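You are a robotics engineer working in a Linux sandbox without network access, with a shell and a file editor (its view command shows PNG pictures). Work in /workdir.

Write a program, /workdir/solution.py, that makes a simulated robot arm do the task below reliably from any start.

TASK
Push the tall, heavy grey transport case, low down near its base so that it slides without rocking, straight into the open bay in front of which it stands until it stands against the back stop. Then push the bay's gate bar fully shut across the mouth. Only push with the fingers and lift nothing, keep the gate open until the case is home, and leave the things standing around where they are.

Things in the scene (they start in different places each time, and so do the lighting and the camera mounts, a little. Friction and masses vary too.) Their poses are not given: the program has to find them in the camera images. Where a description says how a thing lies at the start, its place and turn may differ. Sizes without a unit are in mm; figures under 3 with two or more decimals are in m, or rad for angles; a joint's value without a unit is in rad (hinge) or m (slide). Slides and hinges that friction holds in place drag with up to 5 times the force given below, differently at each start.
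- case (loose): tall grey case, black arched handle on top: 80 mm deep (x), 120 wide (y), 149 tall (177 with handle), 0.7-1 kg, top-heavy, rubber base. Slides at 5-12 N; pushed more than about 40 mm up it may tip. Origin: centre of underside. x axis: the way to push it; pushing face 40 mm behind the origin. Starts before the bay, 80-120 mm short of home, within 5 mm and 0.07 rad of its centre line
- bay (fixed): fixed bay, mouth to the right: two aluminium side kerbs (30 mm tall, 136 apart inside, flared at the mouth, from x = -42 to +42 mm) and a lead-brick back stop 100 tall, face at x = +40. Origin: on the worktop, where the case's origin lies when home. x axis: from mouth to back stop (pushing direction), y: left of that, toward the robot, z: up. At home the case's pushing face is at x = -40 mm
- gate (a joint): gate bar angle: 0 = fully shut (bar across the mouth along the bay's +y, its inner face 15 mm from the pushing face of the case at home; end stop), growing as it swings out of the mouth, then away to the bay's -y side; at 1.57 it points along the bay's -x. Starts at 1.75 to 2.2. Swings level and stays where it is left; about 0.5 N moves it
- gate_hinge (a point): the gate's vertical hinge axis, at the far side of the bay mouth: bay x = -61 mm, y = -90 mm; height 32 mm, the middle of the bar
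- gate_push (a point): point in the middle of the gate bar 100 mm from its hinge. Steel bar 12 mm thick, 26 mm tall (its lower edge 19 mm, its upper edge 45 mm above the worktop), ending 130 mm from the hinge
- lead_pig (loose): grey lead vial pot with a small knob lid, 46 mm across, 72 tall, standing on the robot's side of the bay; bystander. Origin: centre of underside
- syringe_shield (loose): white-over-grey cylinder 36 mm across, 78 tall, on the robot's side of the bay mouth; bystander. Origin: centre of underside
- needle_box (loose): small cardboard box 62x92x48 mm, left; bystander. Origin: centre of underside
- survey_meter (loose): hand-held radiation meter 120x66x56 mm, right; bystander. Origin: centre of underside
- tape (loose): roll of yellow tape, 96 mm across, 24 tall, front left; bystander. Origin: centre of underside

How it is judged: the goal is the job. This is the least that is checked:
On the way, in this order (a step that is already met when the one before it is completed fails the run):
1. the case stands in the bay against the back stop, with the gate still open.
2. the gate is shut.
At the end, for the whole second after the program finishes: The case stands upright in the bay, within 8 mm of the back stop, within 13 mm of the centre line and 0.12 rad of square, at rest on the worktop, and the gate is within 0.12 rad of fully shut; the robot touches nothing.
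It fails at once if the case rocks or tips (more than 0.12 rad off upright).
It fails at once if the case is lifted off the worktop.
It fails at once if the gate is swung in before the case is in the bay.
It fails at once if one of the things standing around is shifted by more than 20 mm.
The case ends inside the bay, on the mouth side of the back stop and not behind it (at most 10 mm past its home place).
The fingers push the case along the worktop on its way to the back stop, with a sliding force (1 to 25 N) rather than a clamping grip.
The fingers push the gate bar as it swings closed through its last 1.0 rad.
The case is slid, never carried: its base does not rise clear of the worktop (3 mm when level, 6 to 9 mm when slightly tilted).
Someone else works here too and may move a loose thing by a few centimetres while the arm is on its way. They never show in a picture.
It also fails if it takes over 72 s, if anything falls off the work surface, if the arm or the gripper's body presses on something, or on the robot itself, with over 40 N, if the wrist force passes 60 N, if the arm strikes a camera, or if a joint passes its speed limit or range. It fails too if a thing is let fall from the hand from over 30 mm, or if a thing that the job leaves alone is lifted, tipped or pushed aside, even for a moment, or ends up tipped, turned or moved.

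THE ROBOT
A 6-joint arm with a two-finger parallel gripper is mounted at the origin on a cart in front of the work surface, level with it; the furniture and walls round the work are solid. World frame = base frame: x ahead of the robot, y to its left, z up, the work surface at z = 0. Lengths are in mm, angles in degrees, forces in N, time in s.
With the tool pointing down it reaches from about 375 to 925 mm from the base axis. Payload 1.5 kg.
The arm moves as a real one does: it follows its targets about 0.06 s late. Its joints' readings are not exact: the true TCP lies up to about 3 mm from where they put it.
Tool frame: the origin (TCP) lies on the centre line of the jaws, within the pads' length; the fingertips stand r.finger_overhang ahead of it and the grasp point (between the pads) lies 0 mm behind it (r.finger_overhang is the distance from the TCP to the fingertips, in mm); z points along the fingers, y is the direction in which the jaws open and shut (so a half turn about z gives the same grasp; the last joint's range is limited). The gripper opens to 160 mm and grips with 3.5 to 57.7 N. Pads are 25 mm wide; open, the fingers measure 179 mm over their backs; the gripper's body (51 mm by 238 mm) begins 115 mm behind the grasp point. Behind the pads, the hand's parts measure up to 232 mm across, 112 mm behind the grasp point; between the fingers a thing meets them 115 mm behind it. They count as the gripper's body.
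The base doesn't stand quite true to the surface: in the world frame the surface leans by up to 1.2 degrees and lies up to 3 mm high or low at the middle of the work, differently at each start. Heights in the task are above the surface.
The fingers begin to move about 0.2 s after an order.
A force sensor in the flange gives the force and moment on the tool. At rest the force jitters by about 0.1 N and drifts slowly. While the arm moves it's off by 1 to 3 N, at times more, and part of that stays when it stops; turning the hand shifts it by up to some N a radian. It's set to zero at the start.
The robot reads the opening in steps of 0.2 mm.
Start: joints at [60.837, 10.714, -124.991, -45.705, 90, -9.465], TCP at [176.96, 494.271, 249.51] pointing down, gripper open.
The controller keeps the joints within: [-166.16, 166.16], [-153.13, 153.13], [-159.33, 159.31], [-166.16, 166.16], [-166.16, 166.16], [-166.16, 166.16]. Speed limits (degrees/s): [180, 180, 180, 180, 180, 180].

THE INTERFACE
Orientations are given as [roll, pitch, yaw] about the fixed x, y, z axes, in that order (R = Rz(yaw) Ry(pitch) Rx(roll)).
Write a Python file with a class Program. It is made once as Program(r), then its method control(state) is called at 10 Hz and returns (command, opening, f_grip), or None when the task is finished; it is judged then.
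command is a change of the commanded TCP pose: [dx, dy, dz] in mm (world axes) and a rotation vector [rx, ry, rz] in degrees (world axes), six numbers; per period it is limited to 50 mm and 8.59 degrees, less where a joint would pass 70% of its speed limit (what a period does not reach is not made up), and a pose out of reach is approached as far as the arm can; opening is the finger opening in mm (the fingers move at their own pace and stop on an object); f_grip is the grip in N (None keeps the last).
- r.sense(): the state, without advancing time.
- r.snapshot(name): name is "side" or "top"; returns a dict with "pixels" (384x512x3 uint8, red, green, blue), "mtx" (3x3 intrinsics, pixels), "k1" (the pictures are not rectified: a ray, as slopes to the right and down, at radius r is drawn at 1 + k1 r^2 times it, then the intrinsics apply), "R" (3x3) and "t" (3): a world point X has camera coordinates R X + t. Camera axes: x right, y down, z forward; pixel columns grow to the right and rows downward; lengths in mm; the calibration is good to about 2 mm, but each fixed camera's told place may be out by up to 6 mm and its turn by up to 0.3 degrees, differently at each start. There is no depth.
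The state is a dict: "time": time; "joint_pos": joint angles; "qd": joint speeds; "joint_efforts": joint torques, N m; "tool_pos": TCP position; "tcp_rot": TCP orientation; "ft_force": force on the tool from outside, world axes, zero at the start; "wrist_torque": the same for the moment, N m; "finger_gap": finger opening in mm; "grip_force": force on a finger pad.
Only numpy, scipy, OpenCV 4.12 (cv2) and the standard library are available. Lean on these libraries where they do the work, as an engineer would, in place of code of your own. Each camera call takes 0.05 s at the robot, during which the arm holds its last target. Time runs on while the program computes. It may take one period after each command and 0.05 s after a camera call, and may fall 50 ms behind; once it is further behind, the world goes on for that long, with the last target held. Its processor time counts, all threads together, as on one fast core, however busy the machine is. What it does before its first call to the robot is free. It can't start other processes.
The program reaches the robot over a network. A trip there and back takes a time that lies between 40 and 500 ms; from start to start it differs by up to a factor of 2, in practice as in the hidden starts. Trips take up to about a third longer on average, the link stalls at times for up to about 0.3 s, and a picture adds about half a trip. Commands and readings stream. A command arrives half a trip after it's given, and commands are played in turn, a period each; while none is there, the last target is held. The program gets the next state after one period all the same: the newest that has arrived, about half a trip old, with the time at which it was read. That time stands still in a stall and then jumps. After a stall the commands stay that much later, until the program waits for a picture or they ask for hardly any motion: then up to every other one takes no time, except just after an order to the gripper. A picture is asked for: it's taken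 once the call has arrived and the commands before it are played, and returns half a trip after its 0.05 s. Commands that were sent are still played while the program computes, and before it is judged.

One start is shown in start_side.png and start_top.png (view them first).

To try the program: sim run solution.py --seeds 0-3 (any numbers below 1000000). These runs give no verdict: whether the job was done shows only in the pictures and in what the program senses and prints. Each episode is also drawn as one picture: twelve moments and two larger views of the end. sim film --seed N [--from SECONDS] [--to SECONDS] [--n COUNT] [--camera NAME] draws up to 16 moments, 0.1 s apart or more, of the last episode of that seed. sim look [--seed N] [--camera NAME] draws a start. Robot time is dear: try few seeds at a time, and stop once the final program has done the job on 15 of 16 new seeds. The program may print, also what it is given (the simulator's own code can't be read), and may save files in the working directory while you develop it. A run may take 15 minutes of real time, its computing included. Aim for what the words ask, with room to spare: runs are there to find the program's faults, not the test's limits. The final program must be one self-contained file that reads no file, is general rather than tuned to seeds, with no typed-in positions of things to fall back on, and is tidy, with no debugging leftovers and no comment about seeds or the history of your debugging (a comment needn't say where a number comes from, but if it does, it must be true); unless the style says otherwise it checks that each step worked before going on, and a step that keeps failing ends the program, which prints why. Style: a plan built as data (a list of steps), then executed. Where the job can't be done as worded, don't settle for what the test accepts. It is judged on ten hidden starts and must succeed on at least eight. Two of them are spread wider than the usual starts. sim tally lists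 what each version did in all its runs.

View /workdir/start_side.png

View /workdir/start_top.png

```bash
cd /workdir; ls -la; sim --help; nproc; python3 -V
```

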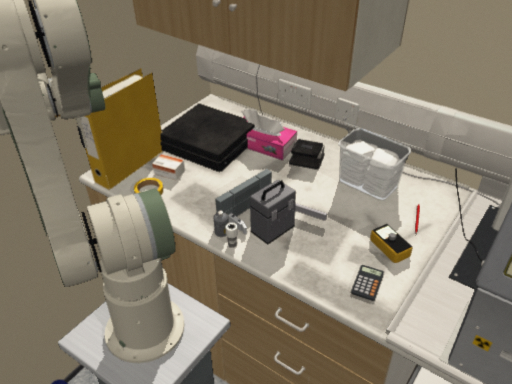

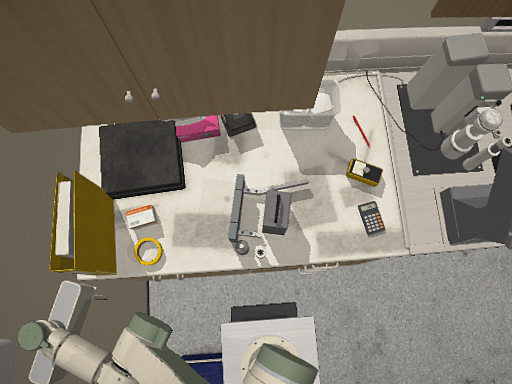

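```text
total 632
drwxr-xr-x  3 agent agent   4096 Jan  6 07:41 .
drwxr-xr-x 23 root  root    4096 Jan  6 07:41 ..
drwxr-xr-x  2 agent agent   4096 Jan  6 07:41 pics
-rw-r--r--  1 agent agent 294008 Jan  1  1970 start_side.png
-rw-r--r--  1 agent agent 337043 Jan  1  1970 start_top.png
usage: sim [-h] {run,look,film,tally} ...

positional arguments:
  {run,look,film,tally}

options:
  -h, --help            show this help message and exit
4
Python 3.13.15
```

```bash
cd /workdir; sim run --help; sim look --help; sim film --help; ls pics; python3 -c "
import cv2
a=cv2.imread('start_top.png')[150:280,200:340];b=cv2.imread('start_side.png')[145:275,200:340]
cv2.imwrite('z.png',cv2.resize(cv2.hconcat([a,b]),None,fx=6,fy=6,interpolation=cv2.INTER_CUBIC))"; pip list 2>/dev/null
```

View /workdir/z.png

```text
usage: sim run [-h] [--seeds SEEDS] [--film] program

positional arguments:
  program

options:
  -h, --help     show this help message and exit
  --seeds SEEDS
  --film
usage: sim look [-h] [--seed SEED] [--camera CAMERA]

options:
  -h, --help       show this help message and exit
  --seed SEED
  --camera CAMERA
usage: sim film [-h] [--seed SEED] [--from START] [--to STOP] [--n N]
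                [--camera CAMERA]

options:
  -h, --help       show this help message and exit
  --seed SEED
  --from START
  --to STOP
  --n N
  --camera CAMERA
```

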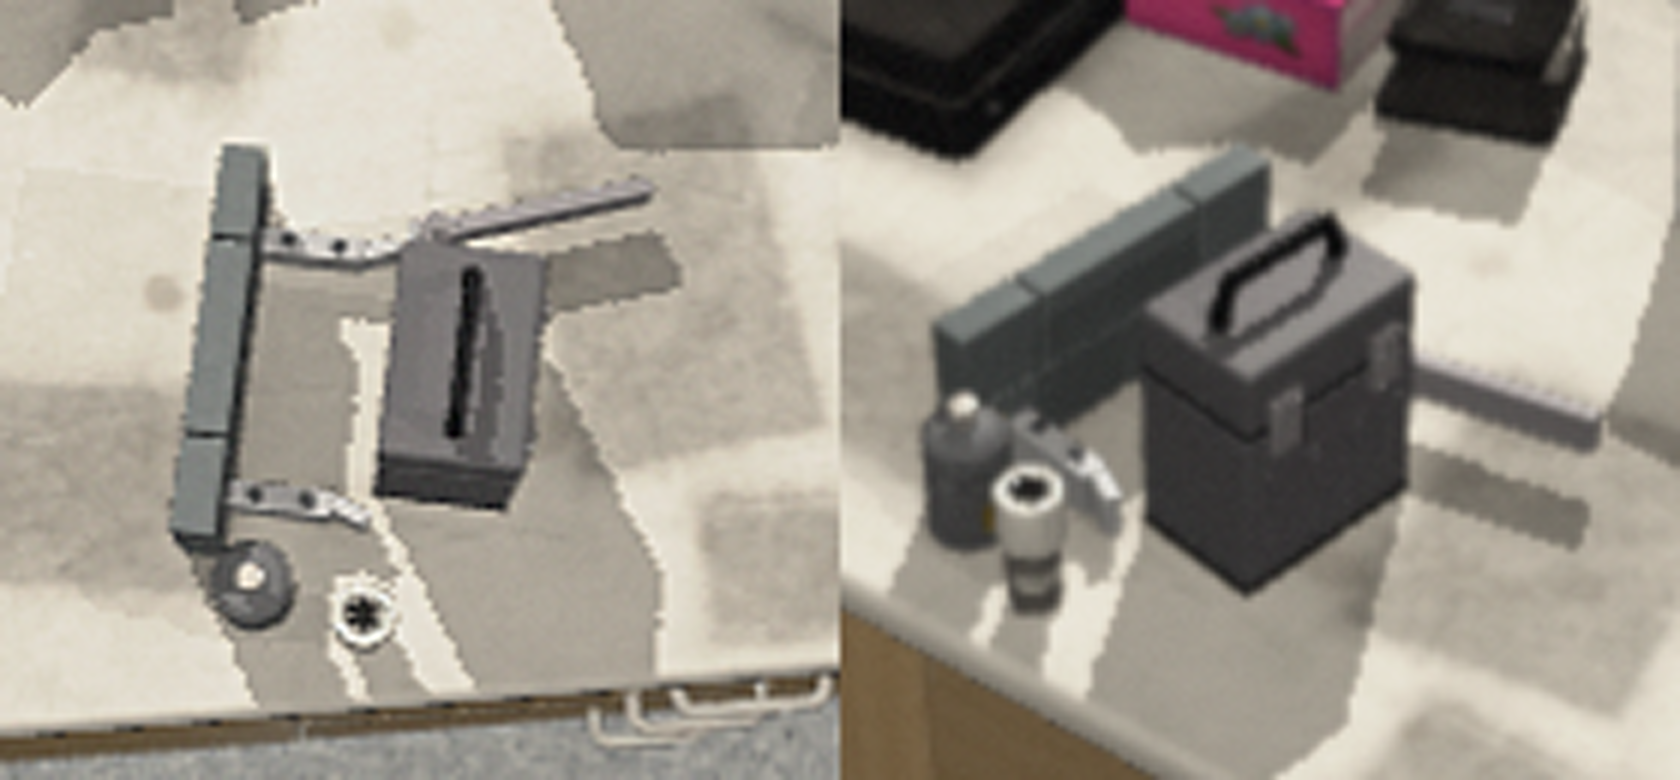

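```bash
cd /workdir; mkdir -p data; sim look --seed 1; ls pics; cat > grab.py <<'E'
import pickle, time, numpy as np
class Program:
    def __init__(s, r):
        s.r=r
    def control(s, st):
        r=s.r
        d={n:r.snapshot(n) for n in ("top","side")}
        d['st']=st
        print(st, r.finger_overhang, [a for a in dir(r) if not a.startswith('_')], r.sense()['time'])
        pickle.dump(d,open('data/g_%d.pkl'%time.time_ns(),'wb'))
        return None
E
time sim run grab.py --seeds 0-1; ls data pics
```

```text
picture: /workdir/pics/look_1.png
look_1.png
seed 0: ran (1.61 s)
  peaks (forces smoothed over 0.04 s; joint_speed as a share of its limit): {'wrist_N': 0.02, 'joint_speed': 0.0}
  printed:
    {'time': 0.0, 'joint_pos': array([  60.83616967,   11.03185739, -124.99277498,  -45.37597352,
             90.00423609,   -9.46854319]), 'qd': array([ 0.01955426, -0.01298205, -0.01673195, -0.01460695, -0.04939769,
           -0.00129725]), 'joint_efforts': array([-1.65072976e-01, -3.22320337e+01,  2.14318973e+01, -4.96202624e+00,
           -1.33632599e-02,  6.46098785e-03]), 'tool_pos': array([175.94876846, 492.48730728, 245.4535539 ]), 'tcp_rot': array([-179.88910888,    0.63912434,   70.30530738]), 'ft_force': array([0., 0., 0.]), 'wrist_torque': array([-3.39194408e-05, -4.77257368e-04,  2.88697945e-04]), 'grip_force': 0.0, 'finger_gap': 159.852} 11.0 ['PlanningError', 'finger_overhang', 'sense', 'snapshot'] 0.2667
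seed 1: ran (1.59 s)
  peaks (forces smoothed over 0.04 s; joint_speed as a share of its limit): {'wrist_N': 0.03, 'joint_speed': 0.0}
  printed:
    {'time': 0.0, 'joint_pos': array([  60.84592039,   11.02554739, -124.99498959,  -45.37499755,
             90.00841497,   -9.46453055]), 'qd': array([-0.02728698,  0.01052446,  0.00257647, -0.02104335,  0.00046364,
            0.02283884]), 'joint_efforts': array([-5.56775248e-01, -3.14674430e+01,  2.17544944e+01, -4.99482660e+00,
           -2.55469481e-02,  1.34272918e-02]), 'tool_pos': array([175.84142076, 492.51460778, 245.49006678]), 'tcp_rot': array([-179.88554467,    0.63536798,   70.31103815]), 'ft_force': array([0., 0., 0.]), 'wrist_torque': array([0.00553168, 0.00368758, 0.0020844 ]), 'grip_force': 0.0, 'finger_gap': 159.852} 11.0 ['PlanningError', 'finger_overhang', 'sense', 'snapshot'] 0.2583
2 run
data:
g_1799221410889830687.pkl
g_1799221411947462650.pkl

pics:
look_1.png

real	0m5.081s
user	0m0.046s
sys	0m0.004s
```

```bash
cd /workdir; sed -i '/print(/d' grab.py; sim run grab.py --seeds 2-23 | tail -3; cat > v.py <<'E'
import pickle,glob,cv2,numpy as np
np.set_printoptions(precision=3,suppress=True,linewidth=150)
D=[pickle.load(open(f,'rb')) for f in sorted(glob.glob('data/g_*'))]
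for d in D[:4]:
  for n in('top','side'):
    c=d[n]; R=np.array(c['R']);print(n,np.array(c['mtx']).ravel(),c['k1'],-R.T@c['t'],R[2])
for n in('top','side'):
  T=[cv2.resize(d[n]['pixels'][130:300,170:380,::-1],None,fx=1.6,fy=1.6) for d in D]
  cv2.imwrite(n+'.png',cv2.vconcat([cv2.hconcat(T[i:i+6]) for i in range(0,24,6)]))
E
python3 v.py
```

View /workdir/top.png

View /workdir/side.png

View /workdir/pics/look_1.png

```text
seed 23: ran (1.6 s)
  peaks (forces smoothed over 0.04 s; joint_speed as a share of its limit): {'wrist_N': 0.12, 'joint_speed': 0.0}
22 run
top [384.997   0.    256.238   0.    384.997 198.566   0.      0.      1.   ] -0.09090247367029339 [ 291.727   18.621 1335.501] [ 0.177 -0.008 -0.984]
side [509.55    0.    262.316   0.    509.55  201.252   0.      0.      1.   ] 0.07924184413649753 [-466.155 -676.246 1142.85 ] [ 0.614  0.406 -0.677]
top [384.997   0.    256.238   0.    384.997 198.566   0.      0.      1.   ] -0.09090247367029339 [ 270.333   12.951 1338.647] [ 0.217  0.009 -0.976]
side [509.55    0.    262.316   0.    509.55  201.252   0.      0.      1.   ] 0.07924184413649753 [-502.149 -694.737 1097.405] [ 0.638  0.425 -0.642]
top [384.997   0.    256.238   0.    384.997 198.566   0.      0.      1.   ] -0.09090247367029339 [ 251.135   -9.226 1358.394] [ 0.215  0.016 -0.976]
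side [509.55    0.    262.316   0.    509.55  201.252   0.      0.      1.   ] 0.07924184413649753 [-483.788 -697.99  1106.489] [ 0.635  0.442 -0.633]
top [384.997   0.    256.238   0.    384.997 198.566   0.      0.      1.   ] -0.09090247367029339 [ 244.345    1.43  1346.973] [ 0.219  0.008 -0.976]
side [509.55    0.    262.316   0.    509.55  201.252   0.      0.      1.   ] 0.07924184413649753 [-524.819 -691.351 1089.707] [ 0.647  0.425 -0.633]
```

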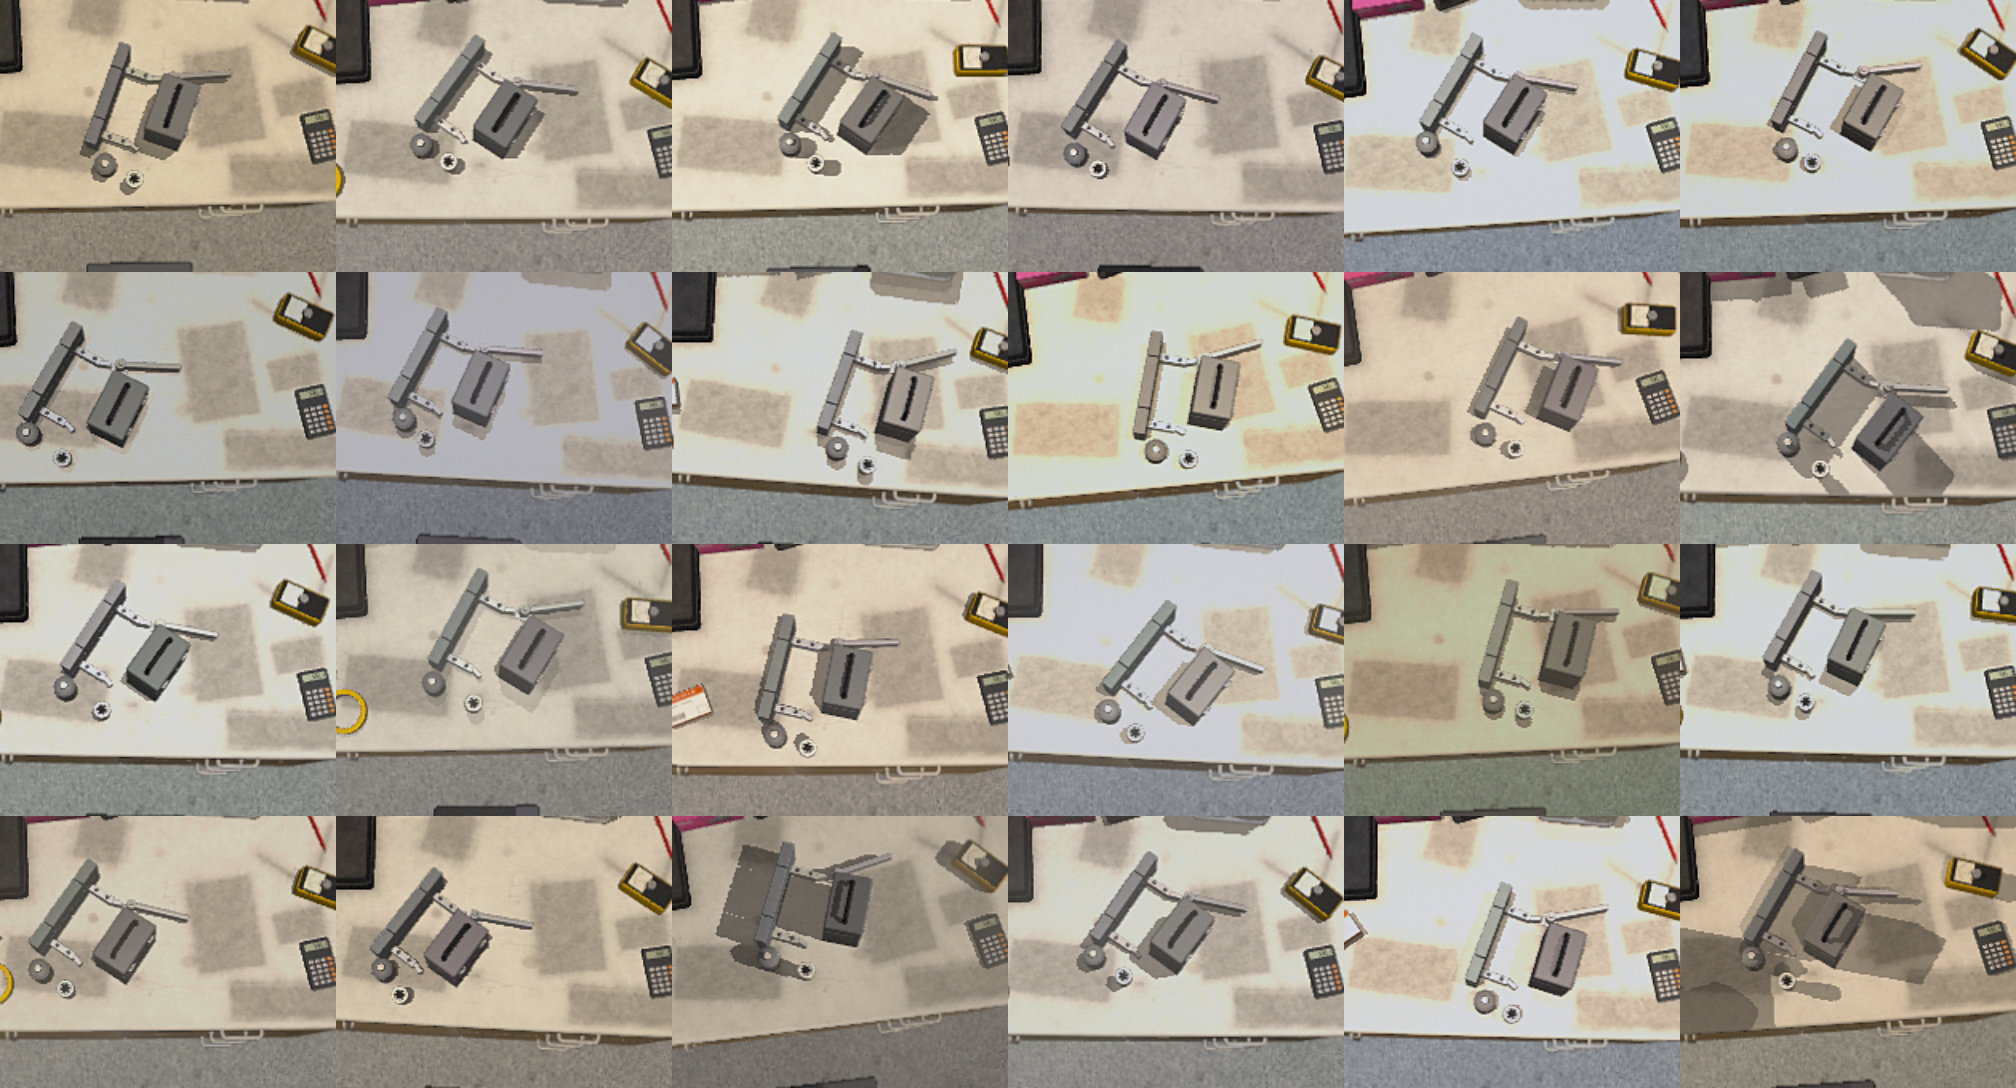

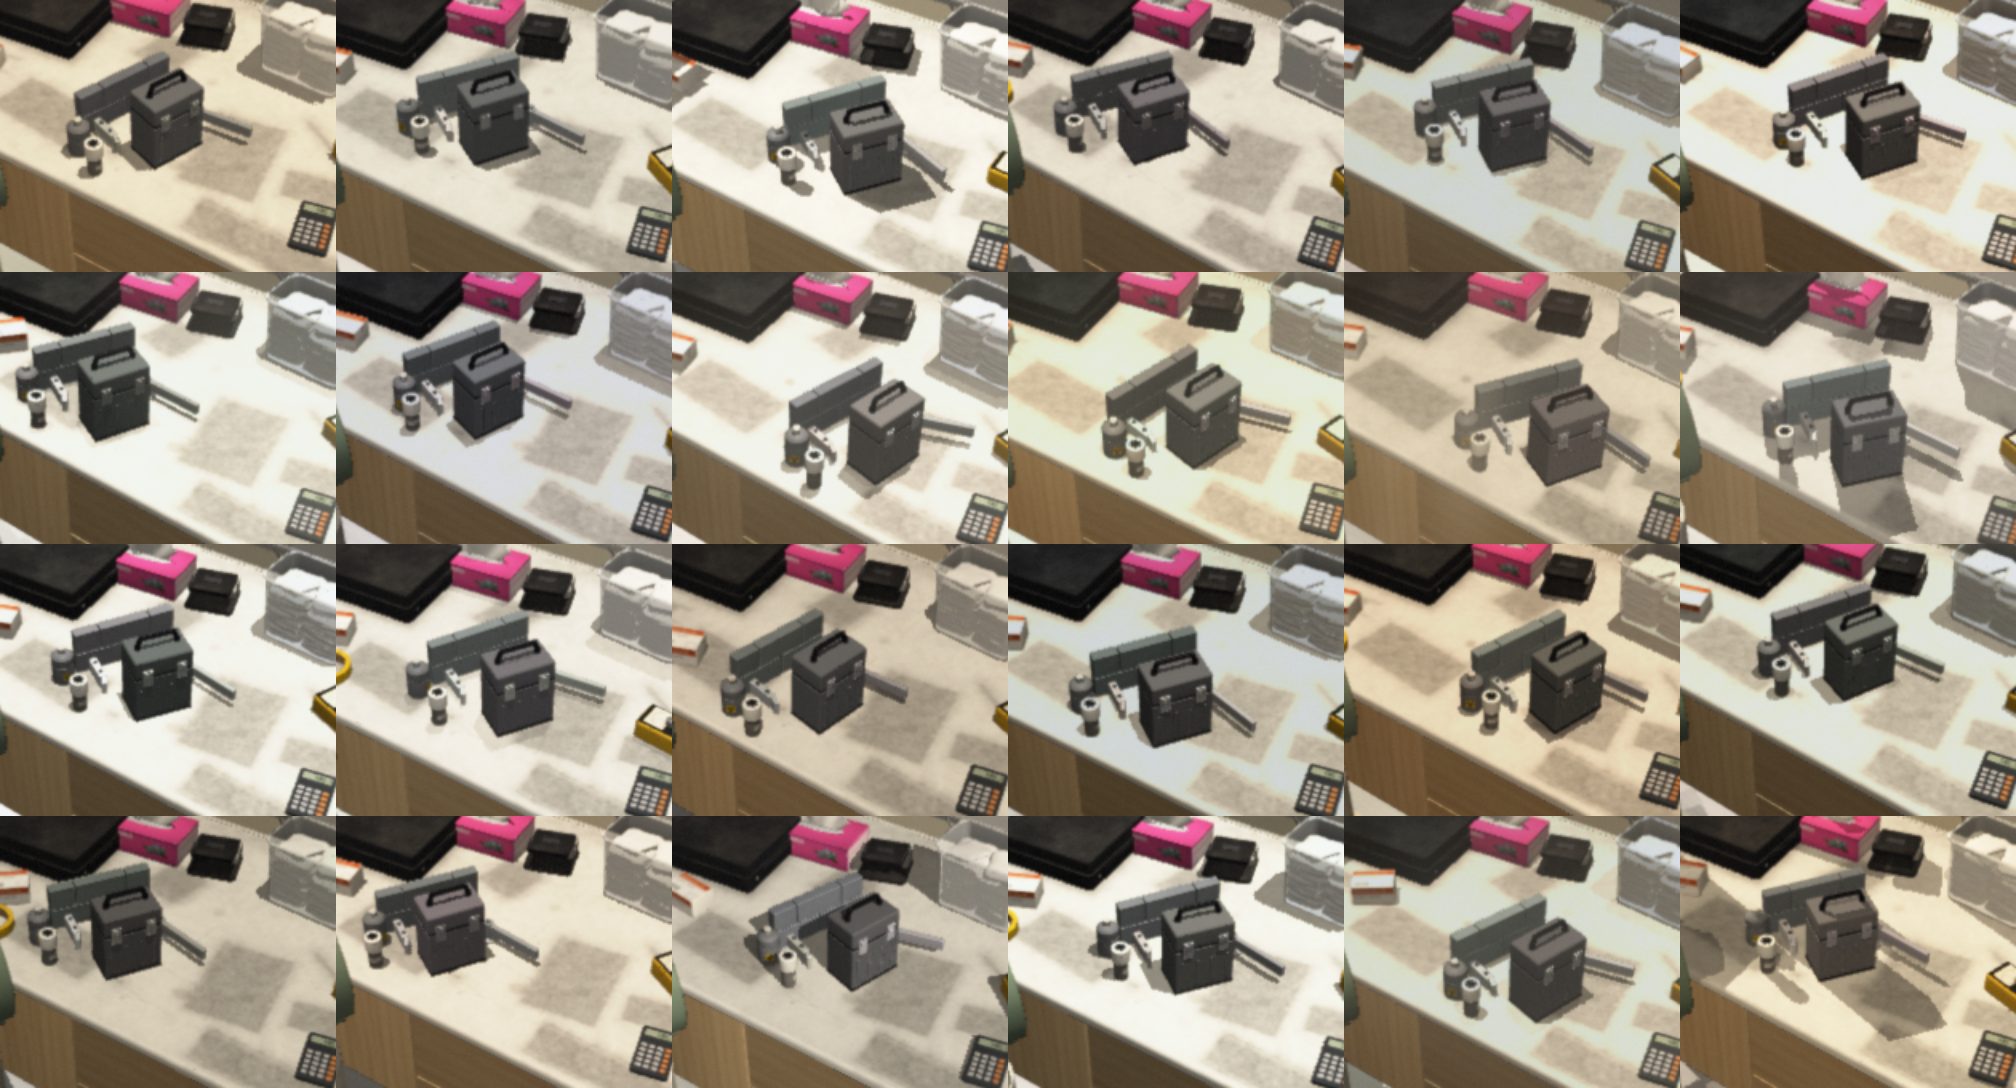

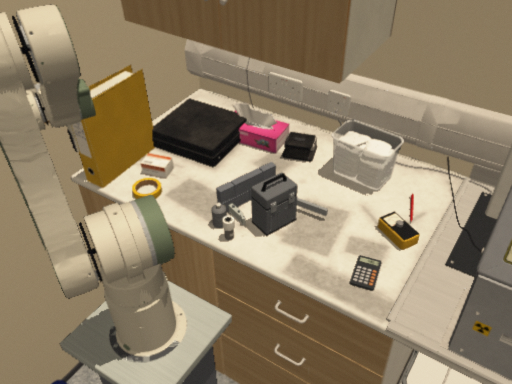

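```bash
cd /workdir; cat > v2.py <<'E'
import pickle,glob,cv2,numpy as np
D=[pickle.load(open(f,'rb')) for f in sorted(glob.glob('data/g_*'))]
def proj(c,X):
    p=X@np.array(c['R']).T+c['t'];s=p[...,:2]/p[...,2:];s=s*(1+c['k1']*(s**2).sum(-1,keepdims=True));K=np.array(c['mtx'])
    return s*[K[0,0],K[1,1]]+K[:2,2]
def rect(c,z,x0,x1,y0,y1,s):
    xs=np.arange(x1,x0,-s);ys=np.arange(y1,y0,-s)
    Y,X=np.meshgrid(ys,xs);m=proj(c,np.dstack([X,Y,X*0+z])).astype('f4')
    im=cv2.remap(c['pixels'][...,::-1],m,None,cv2.INTER_CUBIC)
    for x in range(x0,x1,50):
        for y in range(y0,y1,50):
            cv2.circle(im,(int((y1-y)/s),int((x1-x)/s)),1,(0,0,255),-1)
        cv2.putText(im,str(x),(0,int((x1-x)/s)),0,.4,(0,0,255))
    for y in range(y0,y1,100): cv2.putText(im,str(y),(int((y1-y)/s),10),0,.4,(0,0,255))
    return im
cv2.imwrite('z.png',cv2.vconcat([cv2.hconcat([rect(D[i]['top'],z,400,800,-200,200,.7) for z in(30,100,149)]) for i in (9,5)]))
cv2.imwrite('z2.png',rect(D[9]['top'],0,200,1200,-700,700,1.))
E
python3 v2.py
```

View /workdir/z.png

View /workdir/z2.png

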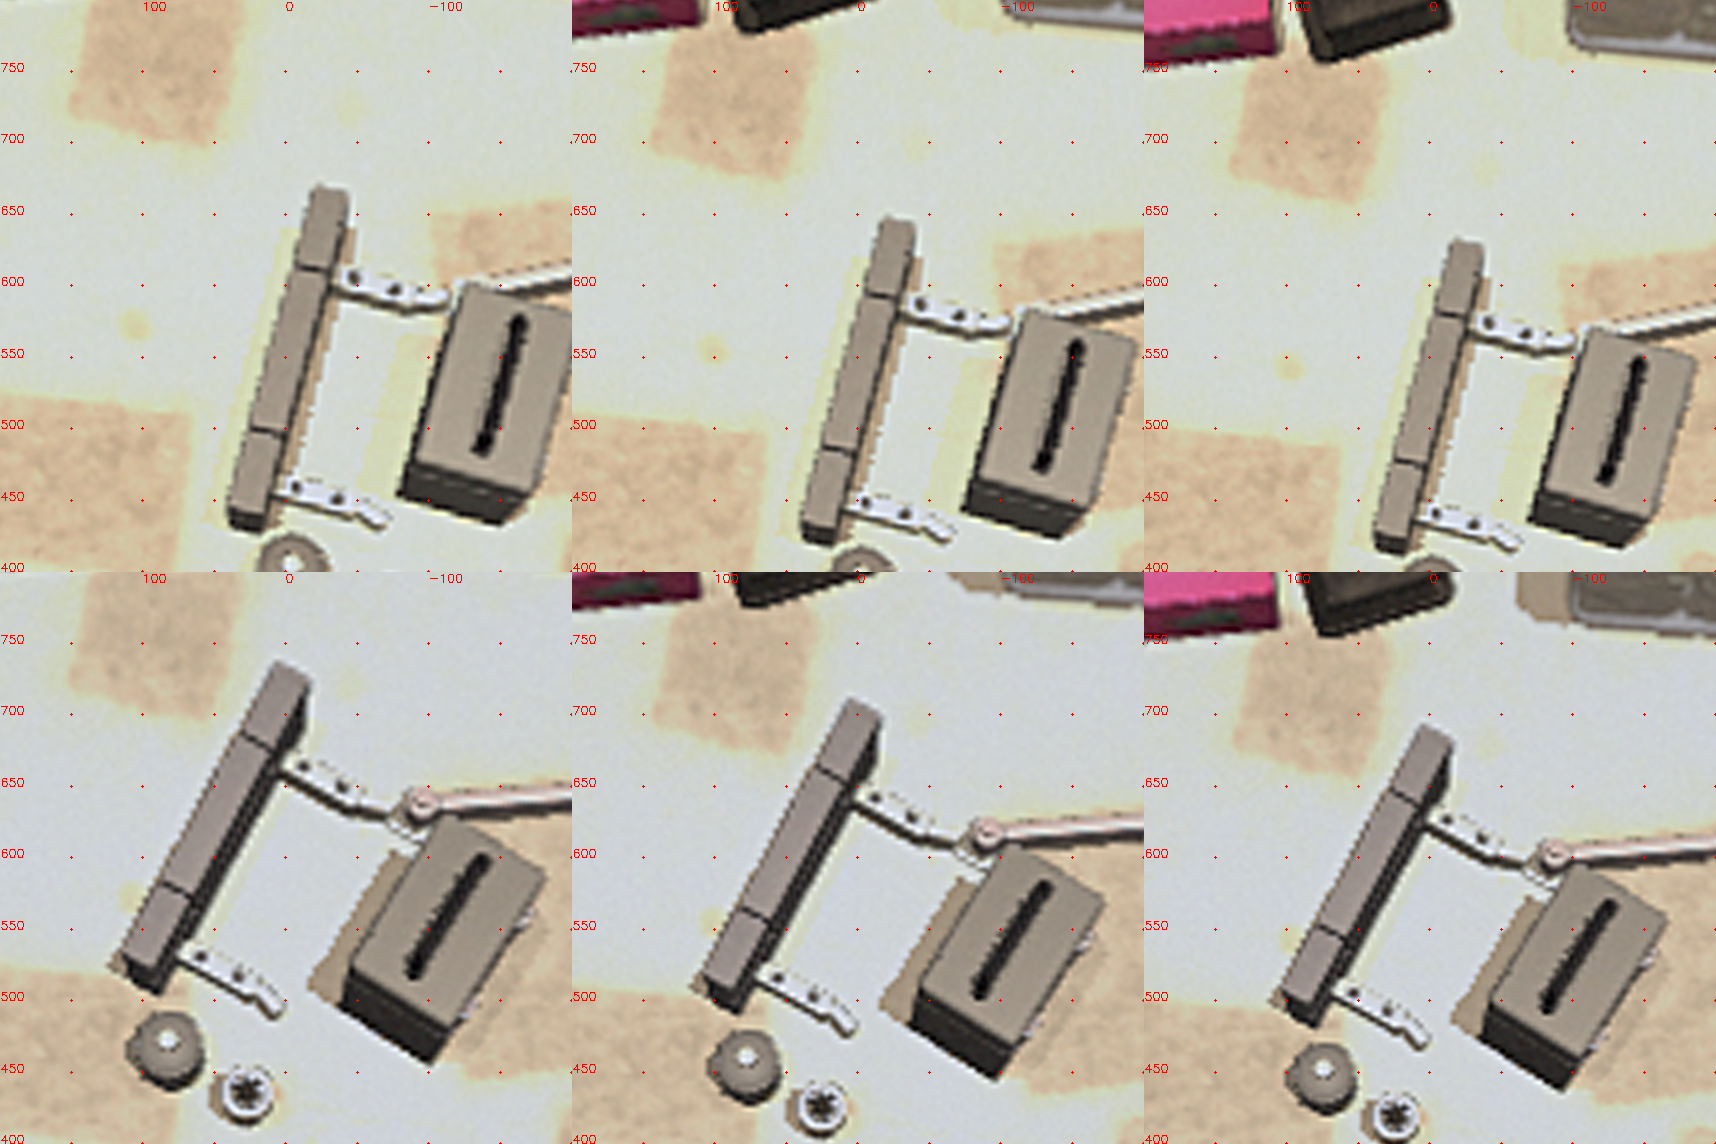

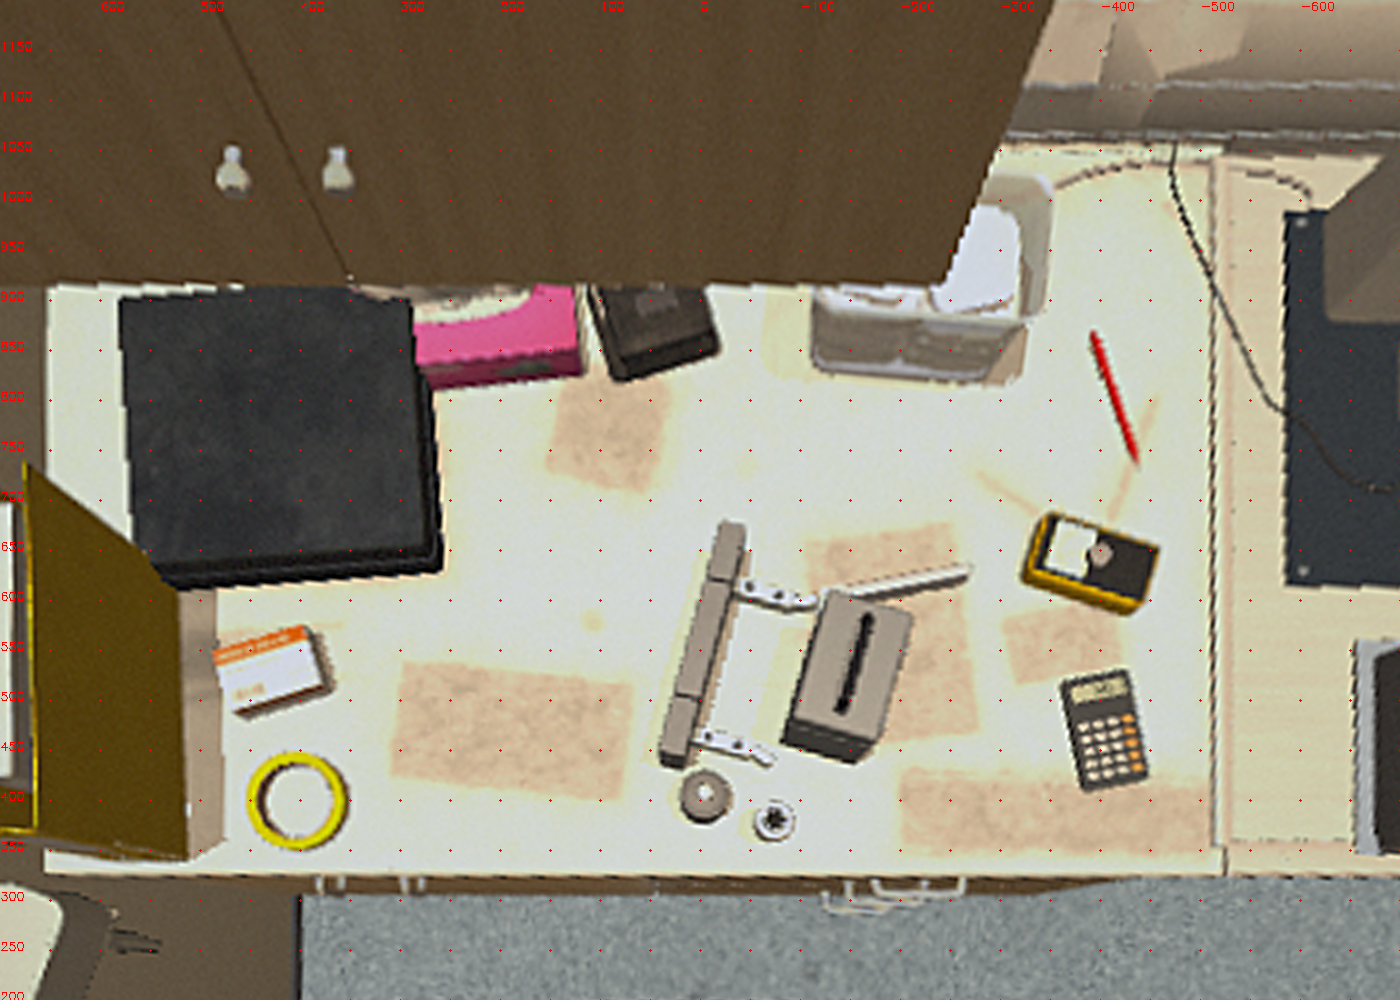

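```bash
cd /workdir; python3 -c "
import pickle,glob,cv2,numpy as np
d=pickle.load(open(sorted(glob.glob('data/g_*'))[1],'rb'))
cv2.imwrite('z.png',cv2.resize(cv2.hconcat([d[n]['pixels'][...,::-1] for n in('top','side')]),None,fx=2,fy=2,interpolation=cv2.INTER_CUBIC))"
```

View /workdir/z.png

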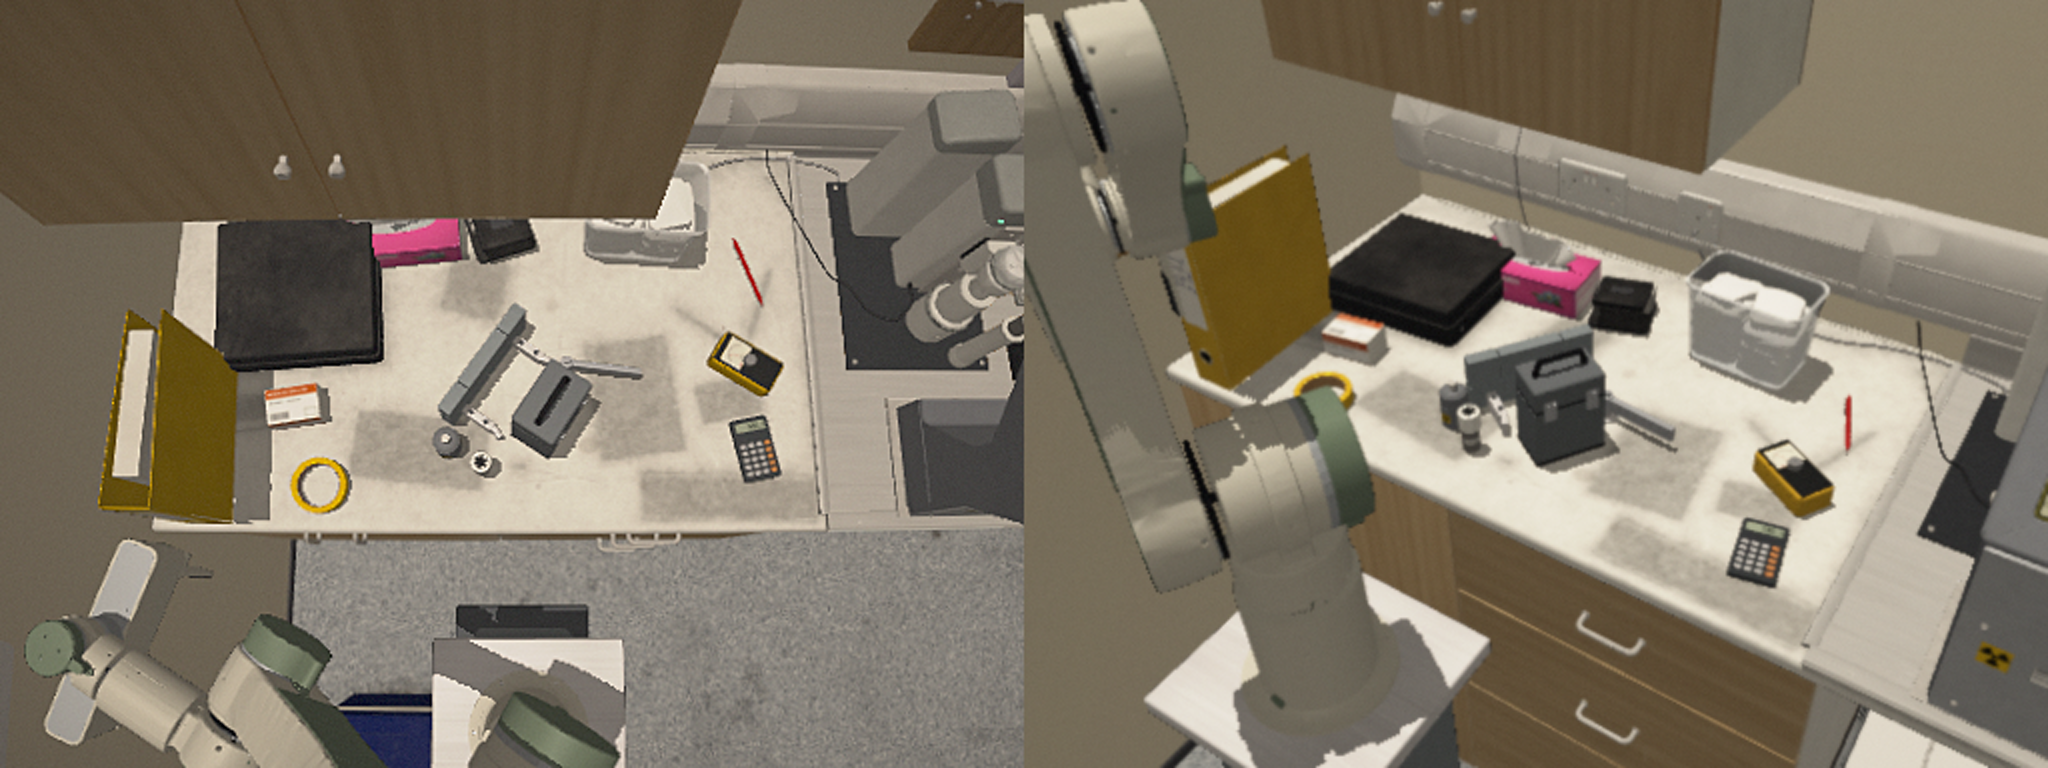

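```bash
cd /workdir; cat > vis.py <<'E'
import cv2
import numpy as np
from scipy.ndimage import map_coordinates, maximum_filter
from scipy.optimize import minimize
from scipy.spatial.transform import Rotation

# Solids, as (low corner, high corner) in their own frames; mm.
CASE = ((-40, -60, 0), (40, 60, 149))
HANDLE = ((-4.5, -38, 168), (4.5, 38, 177))
BACK_STOP = ((40, -106, 0), (65, 106, 100))
KERBS = (((-20, 68, 0), (40, 80, 30)), ((-20, -80, 0), (40, -68, 30)))
GATE_BAR = ((-6, 12, 19), (6, 130, 45))
HINGE = np.array([-61.0, -90.0])


def frame(x, y, yaw):
    """Homogeneous transform(s) of a level pose."""
    x, y, yaw = np.broadcast_arrays(x, y, yaw)
    T = np.tile(np.eye(4), x.shape + (1, 1))
    T[..., 0, 0] = T[..., 1, 1] = np.cos(yaw)
    T[..., 1, 0], T[..., 0, 1] = np.sin(yaw), -np.sin(yaw)
    T[..., 0, 3], T[..., 1, 3] = x, y
    return T


def apply(T, points):
    return np.asarray(points, float) @ np.swapaxes(T[..., :3, :3], -1, -2) + T[..., None, :3, 3]


def grid(*axes):
    return np.stack(np.meshgrid(*axes, indexing="ij"), -1).reshape(-1, len(axes))


class View:
    """One picture with its calibration."""

    def __init__(self, shot):
        self.K, self.k1 = np.array(shot["mtx"]), shot["k1"]
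        self.R, self.t = np.array(shot["R"]), np.array(shot["t"])
        self.eye = -self.R.T @ self.t
        self.tone = np.log(shot["pixels"].astype(np.float32).mean(axis=2) + 25)
        self.slopes = {}
        for blur in (0.6, 1.3):
            soft = cv2.GaussianBlur(self.tone, (0, 0), blur)
            self.slopes[blur] = [g * np.hypot(blur, 0.8) for g in np.gradient(soft)[::-1]]

    def project(self, points):
        p = points @ self.R.T + self.t
        s = p[..., :2] / p[..., 2:]
        s = s * (1 + self.k1 * (s * s).sum(-1, keepdims=True))
        return s @ self.K[:2, :2].T + self.K[:2, 2]

    @staticmethod
    def sample(image, uv):
        return map_coordinates(image, [uv[..., 1], uv[..., 0]], order=1, mode="nearest")

    def hidden(self, points, solids):
        """Which world points lie behind one of the (box, transform) solids."""
        out = np.zeros(len(points), bool)
        for (lo, hi), T in solids:
            inverse = np.linalg.inv(T)
            p = apply(inverse, points)
            ray = apply(inverse, [self.eye]) - p + 1e-9
            a, b = (np.add(lo, 0.5) - p) / ray, (np.subtract(hi, 0.5) - p) / ray
            out |= np.maximum(np.minimum(a, b).max(1), 0) < np.maximum(a, b).min(1)
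        return out


class Outline:
    """The box edges that a view sees of a thing standing near the pose T."""

    RUN = 4     # samples averaged along each stretch of edge

    def __init__(self, view, boxes, T, blockers=(), stretch=22.0):
        self.view = view
        runs, along = [], []
        for box in boxes:
            lo, hi = np.array(box, float)
            for axis in range(3):
                length = hi[axis] - lo[axis]
                if length < 20:
                    continue
                count = max(1, round(length / stretch)) * self.RUN
                for corner in grid(*[[lo[i]] if i == axis else [lo[i], hi[i]] for i in range(3)]):
                    line = corner + np.outer(np.linspace(3, length - 3, count), np.eye(3)[axis])
                    runs.append(line.reshape(-1, self.RUN, 3))
        runs = np.concatenate(runs)
        solids = [(box, T) for box in boxes] + list(blockers)
        seen = ~view.hidden(apply(T, runs.reshape(-1, 3)), solids).reshape(-1, self.RUN).any(1)
        runs = runs[seen]
        span = view.project(apply(T, runs[:, -1])) - view.project(apply(T, runs[:, 0]))
        size = np.linalg.norm(span, axis=1)
        self.points = runs.reshape(-1, 3)
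        self.normals = np.repeat(span[:, ::-1] * [1, -1] / size[:, None], self.RUN, axis=0)
        self.weights = size

    def support(self, T, blur):
        """Length of outline, in pixels, that lies on picture edges at the pose(s) T."""
        uv = self.view.project(apply(T, self.points))
        across = sum(self.view.sample(g, uv) * n for g, n in zip(self.view.slopes[blur], self.normals.T))
        contrast = np.abs(across.reshape(across.shape[:-1] + (-1, self.RUN)).mean(-1))
        return contrast / (contrast + 0.08) @ self.weights
E
cat > t1.py <<'E'
from vis import *
import pickle,glob,time
np.set_printoptions(precision=2,suppress=True,linewidth=150)
D=[pickle.load(open(f,'rb')) for f in sorted(glob.glob('data/g_*'))]
from scipy.optimize import least_squares
V=[View(D[1][n]) for n in('top','side')]
for a,b in [((656,217),(1705,172)),((46,223),(1274,57)),((162,311),(1308,154)),((706,170),(1828,290)),((337,163),(1469,15))]:
    r=least_squares(lambda X:np.r_[V[0].project(X)-np.array(a)/2,V[1].project(X)-(np.array(b)-[1024,0])/2],[700,0,300.]);print(r.x,r.fun)
E
python3 t1.py
```

```text
[ 712.48 -164.96  416.71] [-0.6   0.52  0.79 -0.32]
[715.98 653.22 422.33] [-1.07  0.91  1.77 -0.09]
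[626.87 526.93 312.19] [-0.46  0.41  0.71 -0.05]
[ 930.83 -306.83  141.36] [-1.33  1.14  1.49 -0.71]
[705.5  216.75 572.2 ] [-1.31  1.16  2.22 -0.53]
```

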